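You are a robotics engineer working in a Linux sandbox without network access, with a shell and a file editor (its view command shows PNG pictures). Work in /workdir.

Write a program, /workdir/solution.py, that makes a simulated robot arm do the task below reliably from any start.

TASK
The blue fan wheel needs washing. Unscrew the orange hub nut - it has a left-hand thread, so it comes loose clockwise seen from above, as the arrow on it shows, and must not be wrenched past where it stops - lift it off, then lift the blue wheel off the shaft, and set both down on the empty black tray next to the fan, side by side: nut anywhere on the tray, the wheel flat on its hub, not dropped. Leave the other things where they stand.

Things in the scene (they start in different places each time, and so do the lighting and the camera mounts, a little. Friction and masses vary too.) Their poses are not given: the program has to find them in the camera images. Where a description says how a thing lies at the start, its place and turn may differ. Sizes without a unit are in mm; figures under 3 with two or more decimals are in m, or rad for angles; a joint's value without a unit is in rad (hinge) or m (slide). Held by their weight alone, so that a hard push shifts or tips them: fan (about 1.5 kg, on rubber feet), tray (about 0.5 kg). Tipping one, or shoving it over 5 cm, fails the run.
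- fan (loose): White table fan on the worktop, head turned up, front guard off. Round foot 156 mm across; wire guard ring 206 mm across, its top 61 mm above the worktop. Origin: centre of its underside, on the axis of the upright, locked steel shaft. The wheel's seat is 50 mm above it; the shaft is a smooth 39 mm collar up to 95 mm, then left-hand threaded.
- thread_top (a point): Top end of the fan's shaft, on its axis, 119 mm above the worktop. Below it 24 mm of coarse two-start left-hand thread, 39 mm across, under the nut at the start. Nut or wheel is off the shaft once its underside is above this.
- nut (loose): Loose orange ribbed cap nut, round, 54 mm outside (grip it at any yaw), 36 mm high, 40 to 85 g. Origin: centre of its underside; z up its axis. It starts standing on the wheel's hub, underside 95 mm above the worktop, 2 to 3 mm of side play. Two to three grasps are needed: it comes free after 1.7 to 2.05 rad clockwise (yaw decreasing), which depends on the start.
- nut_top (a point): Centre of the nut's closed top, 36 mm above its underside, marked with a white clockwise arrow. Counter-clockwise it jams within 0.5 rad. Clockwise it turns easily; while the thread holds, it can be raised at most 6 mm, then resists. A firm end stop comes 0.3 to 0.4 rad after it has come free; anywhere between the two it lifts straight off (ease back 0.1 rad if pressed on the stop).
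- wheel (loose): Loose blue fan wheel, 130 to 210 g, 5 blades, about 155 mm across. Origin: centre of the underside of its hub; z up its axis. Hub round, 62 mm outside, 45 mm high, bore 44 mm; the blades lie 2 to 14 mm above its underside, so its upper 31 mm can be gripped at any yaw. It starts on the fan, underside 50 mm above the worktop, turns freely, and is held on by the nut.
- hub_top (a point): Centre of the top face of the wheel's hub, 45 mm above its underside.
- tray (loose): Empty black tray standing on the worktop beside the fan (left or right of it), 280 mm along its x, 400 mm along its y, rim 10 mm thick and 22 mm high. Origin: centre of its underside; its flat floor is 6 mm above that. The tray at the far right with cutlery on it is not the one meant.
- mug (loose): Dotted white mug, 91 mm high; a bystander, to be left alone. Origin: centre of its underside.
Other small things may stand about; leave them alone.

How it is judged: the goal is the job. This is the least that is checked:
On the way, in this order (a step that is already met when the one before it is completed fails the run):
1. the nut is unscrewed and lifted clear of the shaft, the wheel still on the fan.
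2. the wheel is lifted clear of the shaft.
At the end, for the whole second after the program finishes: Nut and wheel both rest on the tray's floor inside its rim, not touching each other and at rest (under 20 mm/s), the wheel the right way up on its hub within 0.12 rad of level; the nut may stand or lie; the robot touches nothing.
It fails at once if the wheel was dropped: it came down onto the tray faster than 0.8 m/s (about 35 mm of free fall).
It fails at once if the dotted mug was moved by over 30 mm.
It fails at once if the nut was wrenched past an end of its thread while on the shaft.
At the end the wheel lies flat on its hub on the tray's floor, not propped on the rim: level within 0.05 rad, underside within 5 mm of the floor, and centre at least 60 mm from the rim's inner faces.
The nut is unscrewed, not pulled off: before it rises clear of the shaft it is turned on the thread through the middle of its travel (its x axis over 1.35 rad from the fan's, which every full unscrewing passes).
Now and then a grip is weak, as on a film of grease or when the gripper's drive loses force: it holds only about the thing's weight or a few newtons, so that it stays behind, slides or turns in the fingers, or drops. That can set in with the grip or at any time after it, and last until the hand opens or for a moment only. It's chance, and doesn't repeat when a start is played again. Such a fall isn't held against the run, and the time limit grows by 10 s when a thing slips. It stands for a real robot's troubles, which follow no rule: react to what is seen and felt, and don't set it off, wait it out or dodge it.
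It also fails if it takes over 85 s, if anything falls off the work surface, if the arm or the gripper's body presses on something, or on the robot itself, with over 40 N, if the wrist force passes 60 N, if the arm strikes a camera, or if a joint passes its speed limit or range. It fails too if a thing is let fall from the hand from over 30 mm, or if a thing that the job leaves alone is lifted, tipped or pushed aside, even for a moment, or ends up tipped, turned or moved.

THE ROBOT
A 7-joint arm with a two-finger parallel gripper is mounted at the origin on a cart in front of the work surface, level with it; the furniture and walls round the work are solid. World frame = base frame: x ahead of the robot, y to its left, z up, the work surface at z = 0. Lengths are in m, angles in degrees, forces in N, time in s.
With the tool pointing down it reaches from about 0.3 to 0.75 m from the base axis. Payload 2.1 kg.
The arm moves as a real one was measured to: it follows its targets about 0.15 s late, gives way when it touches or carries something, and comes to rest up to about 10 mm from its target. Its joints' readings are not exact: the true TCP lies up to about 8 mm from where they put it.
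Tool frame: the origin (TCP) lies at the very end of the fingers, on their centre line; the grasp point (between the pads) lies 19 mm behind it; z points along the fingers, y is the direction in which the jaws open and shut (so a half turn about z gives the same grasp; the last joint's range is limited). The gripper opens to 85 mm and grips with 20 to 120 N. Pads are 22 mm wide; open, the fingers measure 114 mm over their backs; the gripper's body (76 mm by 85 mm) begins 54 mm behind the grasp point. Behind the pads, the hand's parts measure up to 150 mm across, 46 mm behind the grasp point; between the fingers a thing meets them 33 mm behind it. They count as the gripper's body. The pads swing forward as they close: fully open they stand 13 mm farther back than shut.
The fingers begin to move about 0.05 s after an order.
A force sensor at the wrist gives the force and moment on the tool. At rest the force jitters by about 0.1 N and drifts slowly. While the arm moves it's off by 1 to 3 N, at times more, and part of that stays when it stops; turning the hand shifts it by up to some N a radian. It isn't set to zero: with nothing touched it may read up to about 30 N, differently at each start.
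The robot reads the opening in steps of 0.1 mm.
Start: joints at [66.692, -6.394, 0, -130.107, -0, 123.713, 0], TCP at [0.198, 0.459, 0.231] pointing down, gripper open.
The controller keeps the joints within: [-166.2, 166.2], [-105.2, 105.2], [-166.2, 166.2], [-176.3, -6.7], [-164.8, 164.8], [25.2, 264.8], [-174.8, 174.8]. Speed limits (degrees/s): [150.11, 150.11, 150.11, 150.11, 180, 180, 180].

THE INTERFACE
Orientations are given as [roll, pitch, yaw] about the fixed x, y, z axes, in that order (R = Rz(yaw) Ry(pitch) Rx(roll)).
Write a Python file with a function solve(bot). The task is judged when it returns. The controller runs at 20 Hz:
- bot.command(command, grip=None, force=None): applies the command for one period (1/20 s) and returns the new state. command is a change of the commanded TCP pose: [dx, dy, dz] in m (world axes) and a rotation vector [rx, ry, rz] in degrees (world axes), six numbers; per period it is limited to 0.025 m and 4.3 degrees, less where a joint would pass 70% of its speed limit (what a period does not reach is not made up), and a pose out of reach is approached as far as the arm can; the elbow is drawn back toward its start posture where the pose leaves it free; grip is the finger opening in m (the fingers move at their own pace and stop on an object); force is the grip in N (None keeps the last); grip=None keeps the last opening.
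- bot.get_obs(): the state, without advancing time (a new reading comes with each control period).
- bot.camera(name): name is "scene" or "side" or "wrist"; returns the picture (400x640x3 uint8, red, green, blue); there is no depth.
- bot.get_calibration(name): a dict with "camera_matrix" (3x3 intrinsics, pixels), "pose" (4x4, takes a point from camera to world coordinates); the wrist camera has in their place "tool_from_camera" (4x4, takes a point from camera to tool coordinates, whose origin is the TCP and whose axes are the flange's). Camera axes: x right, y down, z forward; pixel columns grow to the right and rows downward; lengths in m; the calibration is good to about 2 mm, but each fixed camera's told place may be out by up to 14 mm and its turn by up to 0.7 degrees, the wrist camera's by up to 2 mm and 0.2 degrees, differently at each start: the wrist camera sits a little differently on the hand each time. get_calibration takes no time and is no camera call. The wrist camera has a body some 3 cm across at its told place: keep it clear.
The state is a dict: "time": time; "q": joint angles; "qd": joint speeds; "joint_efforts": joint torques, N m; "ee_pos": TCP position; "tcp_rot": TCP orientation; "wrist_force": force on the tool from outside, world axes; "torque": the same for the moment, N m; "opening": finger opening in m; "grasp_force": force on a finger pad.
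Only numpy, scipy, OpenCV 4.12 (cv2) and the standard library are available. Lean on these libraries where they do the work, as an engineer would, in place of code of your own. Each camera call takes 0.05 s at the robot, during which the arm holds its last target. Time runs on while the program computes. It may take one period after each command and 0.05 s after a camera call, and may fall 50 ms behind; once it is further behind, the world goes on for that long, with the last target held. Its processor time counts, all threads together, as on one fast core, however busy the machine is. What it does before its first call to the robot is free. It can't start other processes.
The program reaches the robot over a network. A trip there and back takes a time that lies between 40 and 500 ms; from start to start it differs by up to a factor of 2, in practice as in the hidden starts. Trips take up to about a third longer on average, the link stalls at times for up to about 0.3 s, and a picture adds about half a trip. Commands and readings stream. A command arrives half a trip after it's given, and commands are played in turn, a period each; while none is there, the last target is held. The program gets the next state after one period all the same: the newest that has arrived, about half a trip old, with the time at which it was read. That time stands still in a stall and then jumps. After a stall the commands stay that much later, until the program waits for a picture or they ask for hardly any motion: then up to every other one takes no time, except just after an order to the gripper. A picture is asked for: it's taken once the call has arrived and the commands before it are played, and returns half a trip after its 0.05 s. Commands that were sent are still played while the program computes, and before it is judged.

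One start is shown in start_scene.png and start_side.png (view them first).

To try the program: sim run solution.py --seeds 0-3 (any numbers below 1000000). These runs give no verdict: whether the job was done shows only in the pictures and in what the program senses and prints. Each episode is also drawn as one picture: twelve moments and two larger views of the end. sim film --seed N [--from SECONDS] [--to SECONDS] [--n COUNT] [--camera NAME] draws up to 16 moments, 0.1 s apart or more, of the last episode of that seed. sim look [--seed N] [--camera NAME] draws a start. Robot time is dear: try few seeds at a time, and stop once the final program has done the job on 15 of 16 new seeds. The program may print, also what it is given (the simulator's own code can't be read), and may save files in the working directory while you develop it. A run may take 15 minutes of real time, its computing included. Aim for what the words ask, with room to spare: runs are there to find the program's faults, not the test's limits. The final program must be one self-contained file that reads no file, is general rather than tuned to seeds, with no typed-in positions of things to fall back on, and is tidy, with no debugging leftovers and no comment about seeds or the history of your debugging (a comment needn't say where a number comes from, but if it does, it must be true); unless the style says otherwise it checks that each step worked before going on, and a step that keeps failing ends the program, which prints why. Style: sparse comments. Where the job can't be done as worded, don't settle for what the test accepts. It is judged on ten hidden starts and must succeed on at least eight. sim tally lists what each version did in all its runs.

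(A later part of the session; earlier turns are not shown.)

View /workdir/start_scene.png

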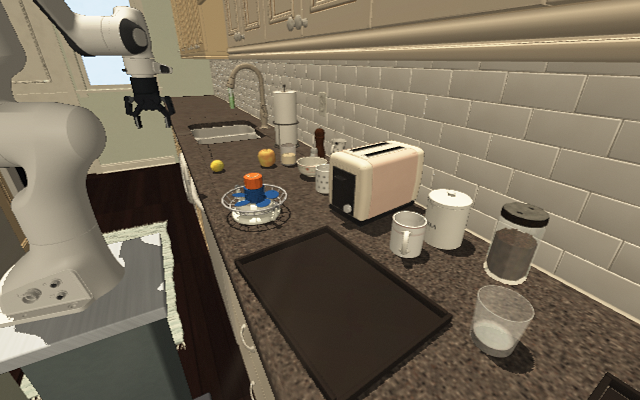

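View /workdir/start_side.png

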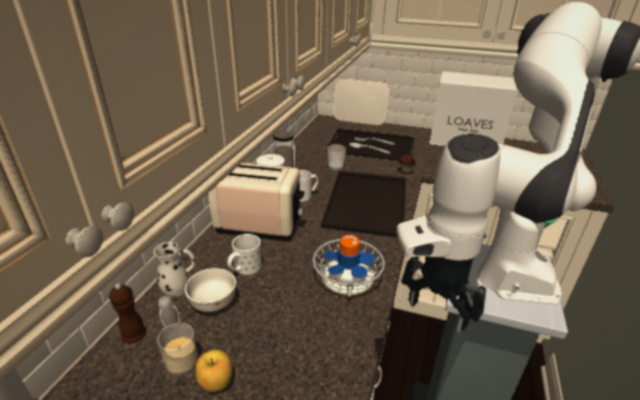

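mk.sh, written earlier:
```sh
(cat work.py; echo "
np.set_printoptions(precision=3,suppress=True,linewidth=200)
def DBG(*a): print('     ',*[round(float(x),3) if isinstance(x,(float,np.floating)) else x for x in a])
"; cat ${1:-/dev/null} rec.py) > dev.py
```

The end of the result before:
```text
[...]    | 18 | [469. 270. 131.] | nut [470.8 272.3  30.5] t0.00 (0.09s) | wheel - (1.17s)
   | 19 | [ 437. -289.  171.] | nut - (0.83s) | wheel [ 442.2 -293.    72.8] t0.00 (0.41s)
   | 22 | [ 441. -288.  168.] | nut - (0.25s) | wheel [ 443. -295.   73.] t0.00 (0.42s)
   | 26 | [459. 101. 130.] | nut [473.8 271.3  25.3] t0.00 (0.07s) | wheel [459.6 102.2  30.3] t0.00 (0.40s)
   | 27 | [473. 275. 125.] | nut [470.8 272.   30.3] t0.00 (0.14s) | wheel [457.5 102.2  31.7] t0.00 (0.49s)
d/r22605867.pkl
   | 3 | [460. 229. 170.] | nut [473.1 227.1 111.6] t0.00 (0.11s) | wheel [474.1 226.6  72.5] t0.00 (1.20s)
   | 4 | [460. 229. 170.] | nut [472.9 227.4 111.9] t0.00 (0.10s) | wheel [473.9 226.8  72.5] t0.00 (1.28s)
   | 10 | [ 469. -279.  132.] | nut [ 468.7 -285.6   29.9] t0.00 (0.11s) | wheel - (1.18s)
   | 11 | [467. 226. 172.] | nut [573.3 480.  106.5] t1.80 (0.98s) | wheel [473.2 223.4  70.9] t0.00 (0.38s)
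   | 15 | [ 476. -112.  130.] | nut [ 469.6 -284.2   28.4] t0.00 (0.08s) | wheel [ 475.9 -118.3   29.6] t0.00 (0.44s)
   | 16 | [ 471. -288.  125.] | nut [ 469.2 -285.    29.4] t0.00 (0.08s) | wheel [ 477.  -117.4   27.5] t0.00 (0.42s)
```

```bash
cd /workdir; grep -v 'DBG(' work.py > solution.py; sim run solution.py --seeds 301 | grep -v drawn; sim run solution.py --seeds 400-407 | grep -v drawn
```

```text
seed 301: ran (56.36 s, 2.12 s of it while the program computed)
  peaks (forces smoothed over 0.04 s; joint_speed as a share of its limit): {'wrist_N': 9.68, 'joint_speed': 0.39}
  printed:
      6.0 s  fan at [0.49 0.35], tray at [ 0.466 -0.166]
     15.2 s  nut turned 1.90 rad, rises 6 mm at 5.0 N
     18.8 s  nut turned 2.08 rad, rises 12 mm at 0.4 N
     27.1 s  nut set down
     46.6 s  wheel set down
     55.0 s  done: on the tray, nut at [-0.006 -0.085] and wheel at [-0.003  0.083] from its centre
1 run
seed 400: ran (48.87 s, 0.57 s of it while the program computed)
  peaks (forces smoothed over 0.04 s; joint_speed as a share of its limit): {'wrist_N': 10.12, 'joint_speed': 0.44}
  printed:
      6.0 s  fan at [0.458 0.117], tray at [ 0.454 -0.312]
     14.7 s  nut turned 1.90 rad, rises 5 mm at 6.6 N
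     18.3 s  nut turned 2.08 rad, rises 12 mm at 1.0 N
     25.6 s  nut set down
     43.0 s  wheel set down
     47.5 s  done: on the tray, nut at [-0.005 -0.083] and wheel at [-0.003  0.085] from its centre
seed 401: ran (50.73 s, 0.74 s of it while the program computed)
  peaks (forces smoothed over 0.04 s; joint_speed as a share of its limit): {'wrist_N': 10.58, 'joint_speed': 0.58}
  printed:
      5.2 s  fan at [ 0.496 -0.201], tray at [0.509 0.278]
     14.9 s  nut turned 1.89 rad, rises 6 mm at 6.7 N
     18.4 s  nut turned 2.08 rad, rises 15 mm at 0.7 N
     26.4 s  nut set down
     44.6 s  wheel set down
     49.3 s  done: on the tray, nut at [-0.002  0.08 ] and wheel at [-0.002 -0.089] from its centre
seed 402: ran (48.01 s, 0.58 s of it while the program computed)
  peaks (forces smoothed over 0.04 s; joint_speed as a share of its limit): {'wrist_N': 10.75, 'joint_speed': 0.43}
  printed:
      5.8 s  fan at [0.49 0.21], tray at [ 0.466 -0.195]
     14.6 s  nut turned 1.89 rad, rises 5 mm at 6.9 N
     18.3 s  nut turned 2.06 rad, rises 12 mm at 0.8 N
     25.1 s  nut set down
     42.0 s  wheel set down
     46.7 s  done: on the tray, nut at [-0.004 -0.083] and wheel at [-0.003  0.084] from its centre
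seed 403: ran (47.79 s, 0.98 s of it while the program computed)
  peaks (forces smoothed over 0.04 s; joint_speed as a share of its limit): {'wrist_N': 8.66, 'joint_speed': 0.42}
  printed:
      5.8 s  fan at [0.495 0.229], tray at [ 0.478 -0.19 ]
     14.5 s  nut turned 1.91 rad, rises 5 mm at 5.9 N
     18.1 s  nut turned 2.09 rad, rises 12 mm at 0.8 N
     24.8 s  nut set down
     42.0 s  wheel set down
     46.5 s  done: on the tray, nut at [-0.005 -0.083] and wheel at [-0.004  0.084] from its centre
seed 404: ran (47.75 s, 0.53 s of it while the program computed)
  peaks (forces smoothed over 0.04 s; joint_speed as a share of its limit): {'wrist_N': 12.1, 'joint_speed': 0.61}
  printed:
      5.6 s  fan at [ 0.447 -0.205], tray at [0.458 0.25 ]
     15.4 s  nut turned 1.91 rad, rises 12 mm at 1.1 N
     23.5 s  nut set down
     41.7 s  wheel set down
     46.4 s  done: on the tray, nut at [-0.002  0.08 ] and wheel at [-0.001 -0.088] from its centre
seed 405: ran (47.08 s, 1.23 s of it while the program computed)
  peaks (forces smoothed over 0.04 s; joint_speed as a share of its limit): {'wrist_N': 9.26, 'joint_speed': 0.37}
  printed:
      6.2 s  fan at [0.483 0.269], tray at [ 0.493 -0.223]
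     15.8 s  nut turned 1.89 rad, rises 12 mm at 0.6 N
     23.0 s  nut set down
     41.1 s  wheel set down
     45.8 s  done: on the tray, nut at [-0.004 -0.083] and wheel at [-0.003  0.084] from its centre
seed 406: ran (51.63 s, 0.62 s of it while the program computed)
  peaks (forces smoothed over 0.04 s; joint_speed as a share of its limit): {'wrist_N': 10.05, 'joint_speed': 0.6}
  printed:
      6.0 s  fan at [ 0.44  -0.332], tray at [0.484 0.179]
     15.5 s  nut turned 1.88 rad, rises 6 mm at 6.8 N
     19.0 s  nut turned 2.06 rad, rises 14 mm at 0.5 N
     27.4 s  nut set down
     45.6 s  wheel set down
     50.2 s  done: on the tray, nut at [-0.003  0.081] and wheel at [-0.003 -0.088] from its centre
seed 407: ran (48.75 s, 0.62 s of it while the program computed)
  peaks (forces smoothed over 0.04 s; joint_speed as a share of its limit): {'wrist_N': 9.75, 'joint_speed': 0.61}
  printed:
      5.4 s  fan at [ 0.467 -0.248], tray at [0.466 0.215]
     15.4 s  nut turned 1.91 rad, rises 13 mm at 1.0 N
     23.7 s  nut set down
     42.5 s  wheel set down
     47.4 s  done: on the tray, nut at [-0.002  0.081] and wheel at [-0.002 -0.088] from its centre
8 run
```

```bash
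cd /workdir; sim run solution.py --seeds 408-415 | grep -v drawn; python3 - <<'E'
import cv2,glob,numpy as np
T=[]
for s in range(400,416):
    im=cv2.imread(glob.glob(f'pics/film_*_{s}.png')[0])[675:,600:]; cv2.putText(im,str(s),(5,25),0,.9,(0,255,0),2); T.append(im[:,:500])
cv2.imwrite('m.png',np.vstack([np.hstack(T[i:i+4]) for i in range(0,16,4)]))
E
sim tally
```

View /workdir/m.png

```text
seed 408: ran (49.88 s, 0.59 s of it while the program computed)
  peaks (forces smoothed over 0.04 s; joint_speed as a share of its limit): {'wrist_N': 12.48, 'joint_speed': 0.6}
  printed:
      6.2 s  fan at [ 0.482 -0.331], tray at [0.483 0.164]
     16.0 s  nut turned 1.91 rad, rises 13 mm at 0.9 N
     24.1 s  nut set down
     43.6 s  wheel set down
     48.5 s  done: on the tray, nut at [-0.003  0.081] and wheel at [-0.002 -0.088] from its centre
seed 409: ran (50.25 s, 0.65 s of it while the program computed)
  peaks (forces smoothed over 0.04 s; joint_speed as a share of its limit): {'wrist_N': 9.88, 'joint_speed': 0.66}
  printed:
      5.7 s  fan at [ 0.474 -0.308], tray at [0.477 0.125]
     14.8 s  nut turned 1.88 rad, rises 6 mm at 8.1 N
     18.3 s  nut turned 2.05 rad, rises 15 mm at 1.0 N
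     26.1 s  nut set down
     44.3 s  wheel set down
     48.9 s  done: on the tray, nut at [-0.003  0.081] and wheel at [-0.003 -0.087] from its centre
seed 410: ran (53.72 s, 0.74 s of it while the program computed)
  peaks (forces smoothed over 0.04 s; joint_speed as a share of its limit): {'wrist_N': 10.44, 'joint_speed': 0.63}
  printed:
      5.7 s  fan at [ 0.474 -0.263], tray at [0.476 0.181]
     14.9 s  nut turned 1.88 rad, rises 5 mm at 8.1 N
     18.3 s  nut turned 2.05 rad, rises 7 mm at 7.2 N
     21.8 s  nut turned 2.24 rad, rises 14 mm at 1.2 N
     29.6 s  nut set down
     47.6 s  wheel set down
     52.3 s  done: on the tray, nut at [-0.003  0.081] and wheel at [-0.002 -0.088] from its centre
seed 411: ran (49.28 s, 0.6 s of it while the program computed)
  peaks (forces smoothed over 0.04 s; joint_speed as a share of its limit): {'wrist_N': 8.47, 'joint_speed': 0.42}
  printed:
      6.1 s  fan at [0.494 0.225], tray at [ 0.463 -0.21 ]
     15.2 s  nut turned 1.92 rad, rises 6 mm at 6.3 N
     19.1 s  nut turned 2.08 rad, rises 11 mm at 1.0 N
     26.4 s  nut set down
     43.4 s  wheel set down
     48.0 s  done: on the tray, nut at [-0.005 -0.083] and wheel at [-0.003  0.084] from its centre
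seed 412: ran (60.84 s, 0.69 s of it while the program computed)
  peaks (forces smoothed over 0.04 s; joint_speed as a share of its limit): {'wrist_N': 12.24, 'joint_speed': 0.59}
  printed:
      5.2 s  fan at [ 0.478 -0.225], tray at [0.479 0.271]
     16.1 s  the nut slipped, stuck or was not seen well: grasping again
     24.7 s  nut turned 1.88 rad, rises 6 mm at 5.8 N
     28.5 s  nut turned 2.06 rad, rises 12 mm at 1.0 N
     36.7 s  nut set down
     54.7 s  wheel set down
     59.5 s  done: on the tray, nut at [-0.001  0.08 ] and wheel at [-0.001 -0.089] from its centre
seed 413: ran (49.74 s, 0.67 s of it while the program computed)
  peaks (forces smoothed over 0.04 s; joint_speed as a share of its limit): {'wrist_N': 13.8, 'joint_speed': 0.58}
  printed:
      5.2 s  fan at [ 0.431 -0.205], tray at [0.474 0.278]
     14.2 s  nut turned 1.91 rad, rises 6 mm at 5.8 N
     17.9 s  nut turned 2.09 rad, rises 12 mm at 0.8 N
     25.9 s  nut set down
     43.7 s  wheel set down
     48.4 s  done: on the tray, nut at [-0.001  0.08 ] and wheel at [-0.001 -0.089] from its centre
seed 414: ran (52.81 s, 0.94 s of it while the program computed)
  peaks (forces smoothed over 0.04 s; joint_speed as a share of its limit): {'wrist_N': 11.06, 'joint_speed': 0.59}
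  printed:
      4.9 s  fan at [ 0.456 -0.23 ], tray at [0.463 0.263]
     14.5 s  nut turned 1.88 rad, rises 14 mm at 0.9 N
     22.5 s  nut set down
     32.5 s  the wheel slipped or snagged
     46.6 s  wheel set down
     51.4 s  done: on the tray, nut at [-0.001  0.081] and wheel at [-0.001 -0.089] from its centre
seed 415: ran (53.03 s, 0.68 s of it while the program computed)
  peaks (forces smoothed over 0.04 s; joint_speed as a share of its limit): {'wrist_N': 11.94, 'joint_speed': 0.63}
  printed:
      5.7 s  fan at [ 0.46  -0.266], tray at [0.468 0.204]
     15.5 s  nut turned 1.89 rad, rises 6 mm at 6.3 N
     19.1 s  nut turned 2.07 rad, rises 15 mm at 0.9 N
     28.0 s  nut set down
     46.6 s  wheel set down
     51.6 s  done: on the tray, nut at [-0.003  0.081] and wheel at [-0.002 -0.088] from its centre
8 run
versions 1-6: 11 runs
version 7, dev.py: 1 runs, on seeds 7; peak wrist force 10 N, highest fall 48 mm, largest shift of a thing to be left alone 0 mm
version 8, dev.py: 1 runs, on seeds 7; peak wrist force 10 N, highest fall 30 mm, largest shift of a thing to be left alone 0 mm
version 9, solution.py: 8 runs, on seeds 100-107; peak wrist force 12 N, highest fall 0 mm, largest shift of a thing to be left alone 0 mm
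version 10, dev.py: 2 runs, on seeds 101-102; peak wrist force 10 N, highest fall 0 mm, largest shift of a thing to be left alone 0 mm
version 11, dev.py: 1 runs, on seeds 7; peak wrist force 6 N, highest fall 0 mm, largest shift of a thing to be left alone 0 mm
version 12, dev.py: 1 runs, on seeds 7; peak wrist force 10 N, highest fall 0 mm, largest shift of a thing to be left alone 0 mm
version 13, solution.py: 8 runs, on seeds 200-207; peak wrist force 14 N, highest fall 0 mm, largest shift of a thing to be left alone 0 mm
version 14, dev.py: 1 runs, on seeds 206; peak wrist force 9 N, highest fall 0 mm, largest shift of a thing to be left alone 0 mm
version 15, dev.py: 1 runs, on seeds 206; peak wrist force 9 N, highest fall 0 mm, largest shift of a thing to be left alone 0 mm
version 16, solution.py: 8 runs, on seeds 300-307; peak wrist force 13 N, highest fall 0 mm, largest shift of a thing to be left alone 0 mm
version 17, dev.py: 3 runs, on seeds 301-302,307; peak wrist force 9 N, highest fall 0 mm, largest shift of a thing to be left alone 0 mm
version 18, solution.py as it stands: 17 runs, on seeds 301,400-415; peak wrist force 14 N, highest fall 0 mm, largest shift of a thing to be left alone 0 mm
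```

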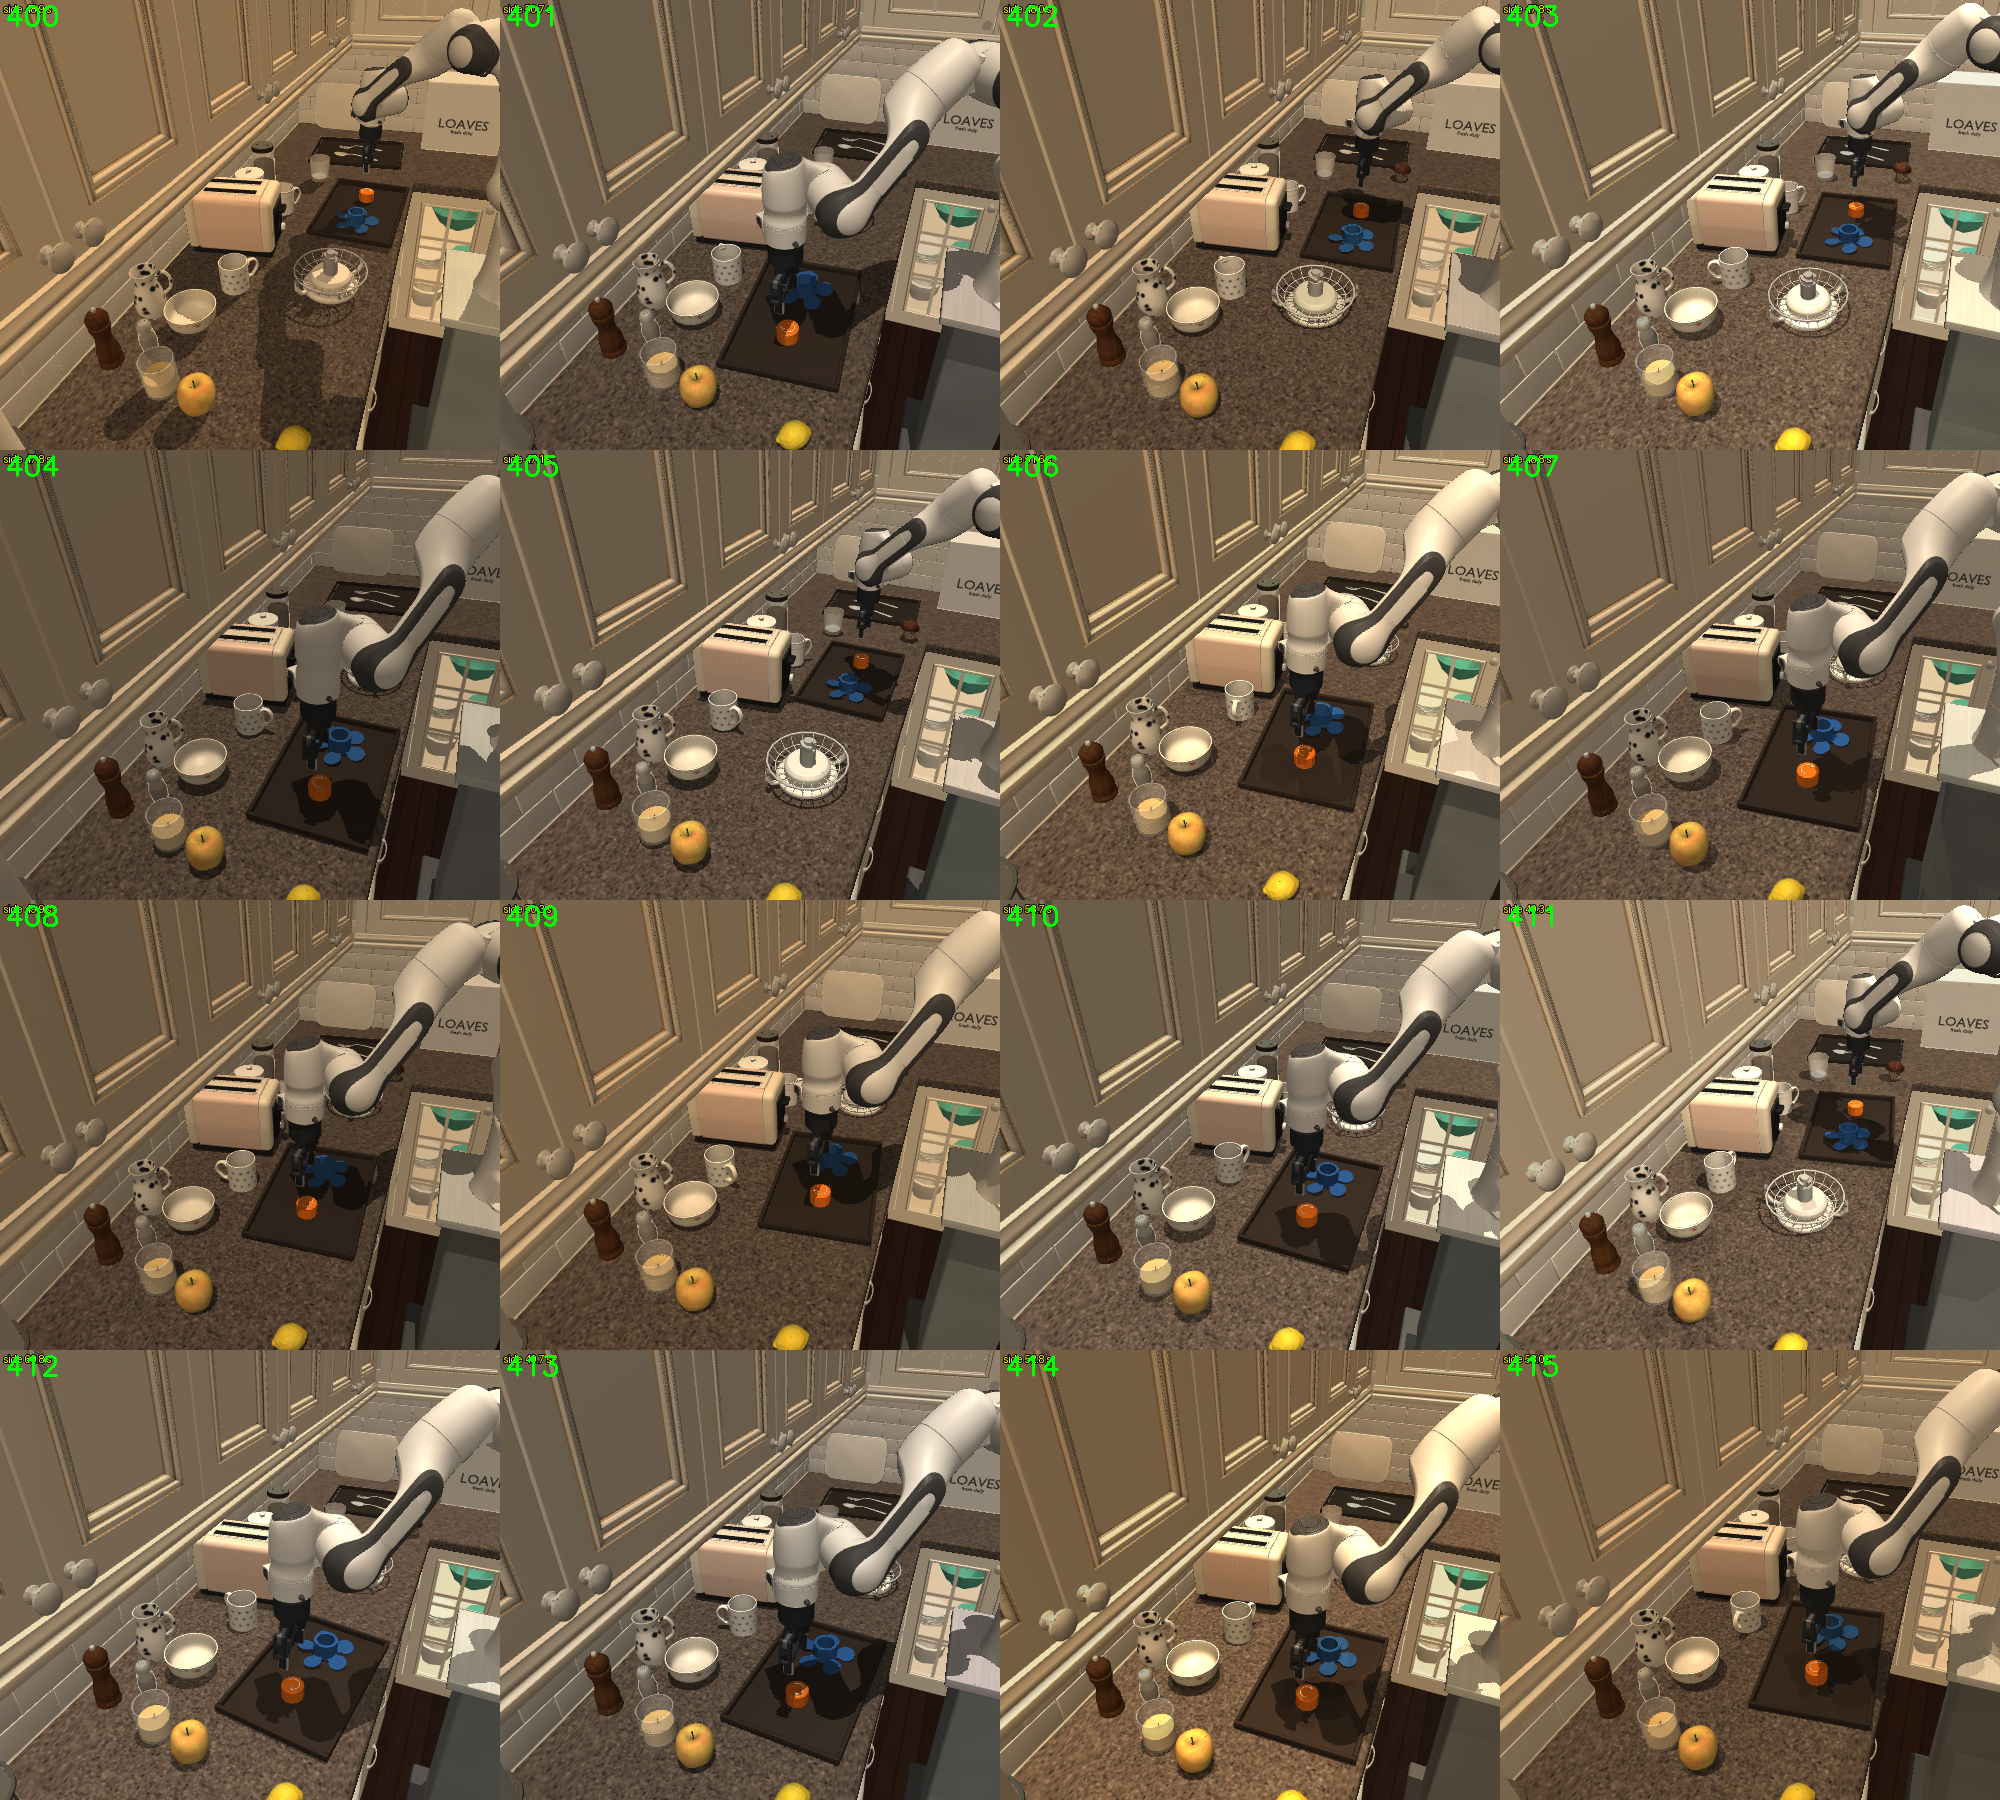

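```bash
cd /workdir; grep -n -i -E 'DBG|seed|pickle|open\(|TODO' solution.py; grep -n '#' solution.py; wc -l solution.py; rm -rf d __pycache__ a.py dev.py ed.py inj.* kin.py lg.py m*.png mk.sh o.txt p2.py probe.py rec.py rest.py show.py t.py t2.py t3.py v.py work*.py; ls
```

```text
21:# The stop lies beyond 2.0 rad, and at least 0.3 rad beyond any angle at which the thread still holds.
30:# ---------------------------------------------------------------- vision
75:        # A smear on the lens veils the picture with a blurred copy; take off several strengths of it.
108:        # The chroma bound keeps out the glow that a bright part casts on dark surroundings.
276:# ---------------------------------------------------------------- arm
311:        # Joint friction makes the hand lag and lean on vertical moves; aim off to cancel it.
386:# ---------------------------------------------------------------- job
431:        # High views stay back from the wall cupboards.
500:            # Should the fingers slide off, they stop short of the shaft.
542:        # The wrist sensor's moment drifts with yaw; the last joint takes a steady 0.5 N m or so to turn freely.
599:            # Only a thread that was felt to hold shows that there is room to turn on.
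724 solution.py
pics
solution.py
start_scene.png
start_side.png
```

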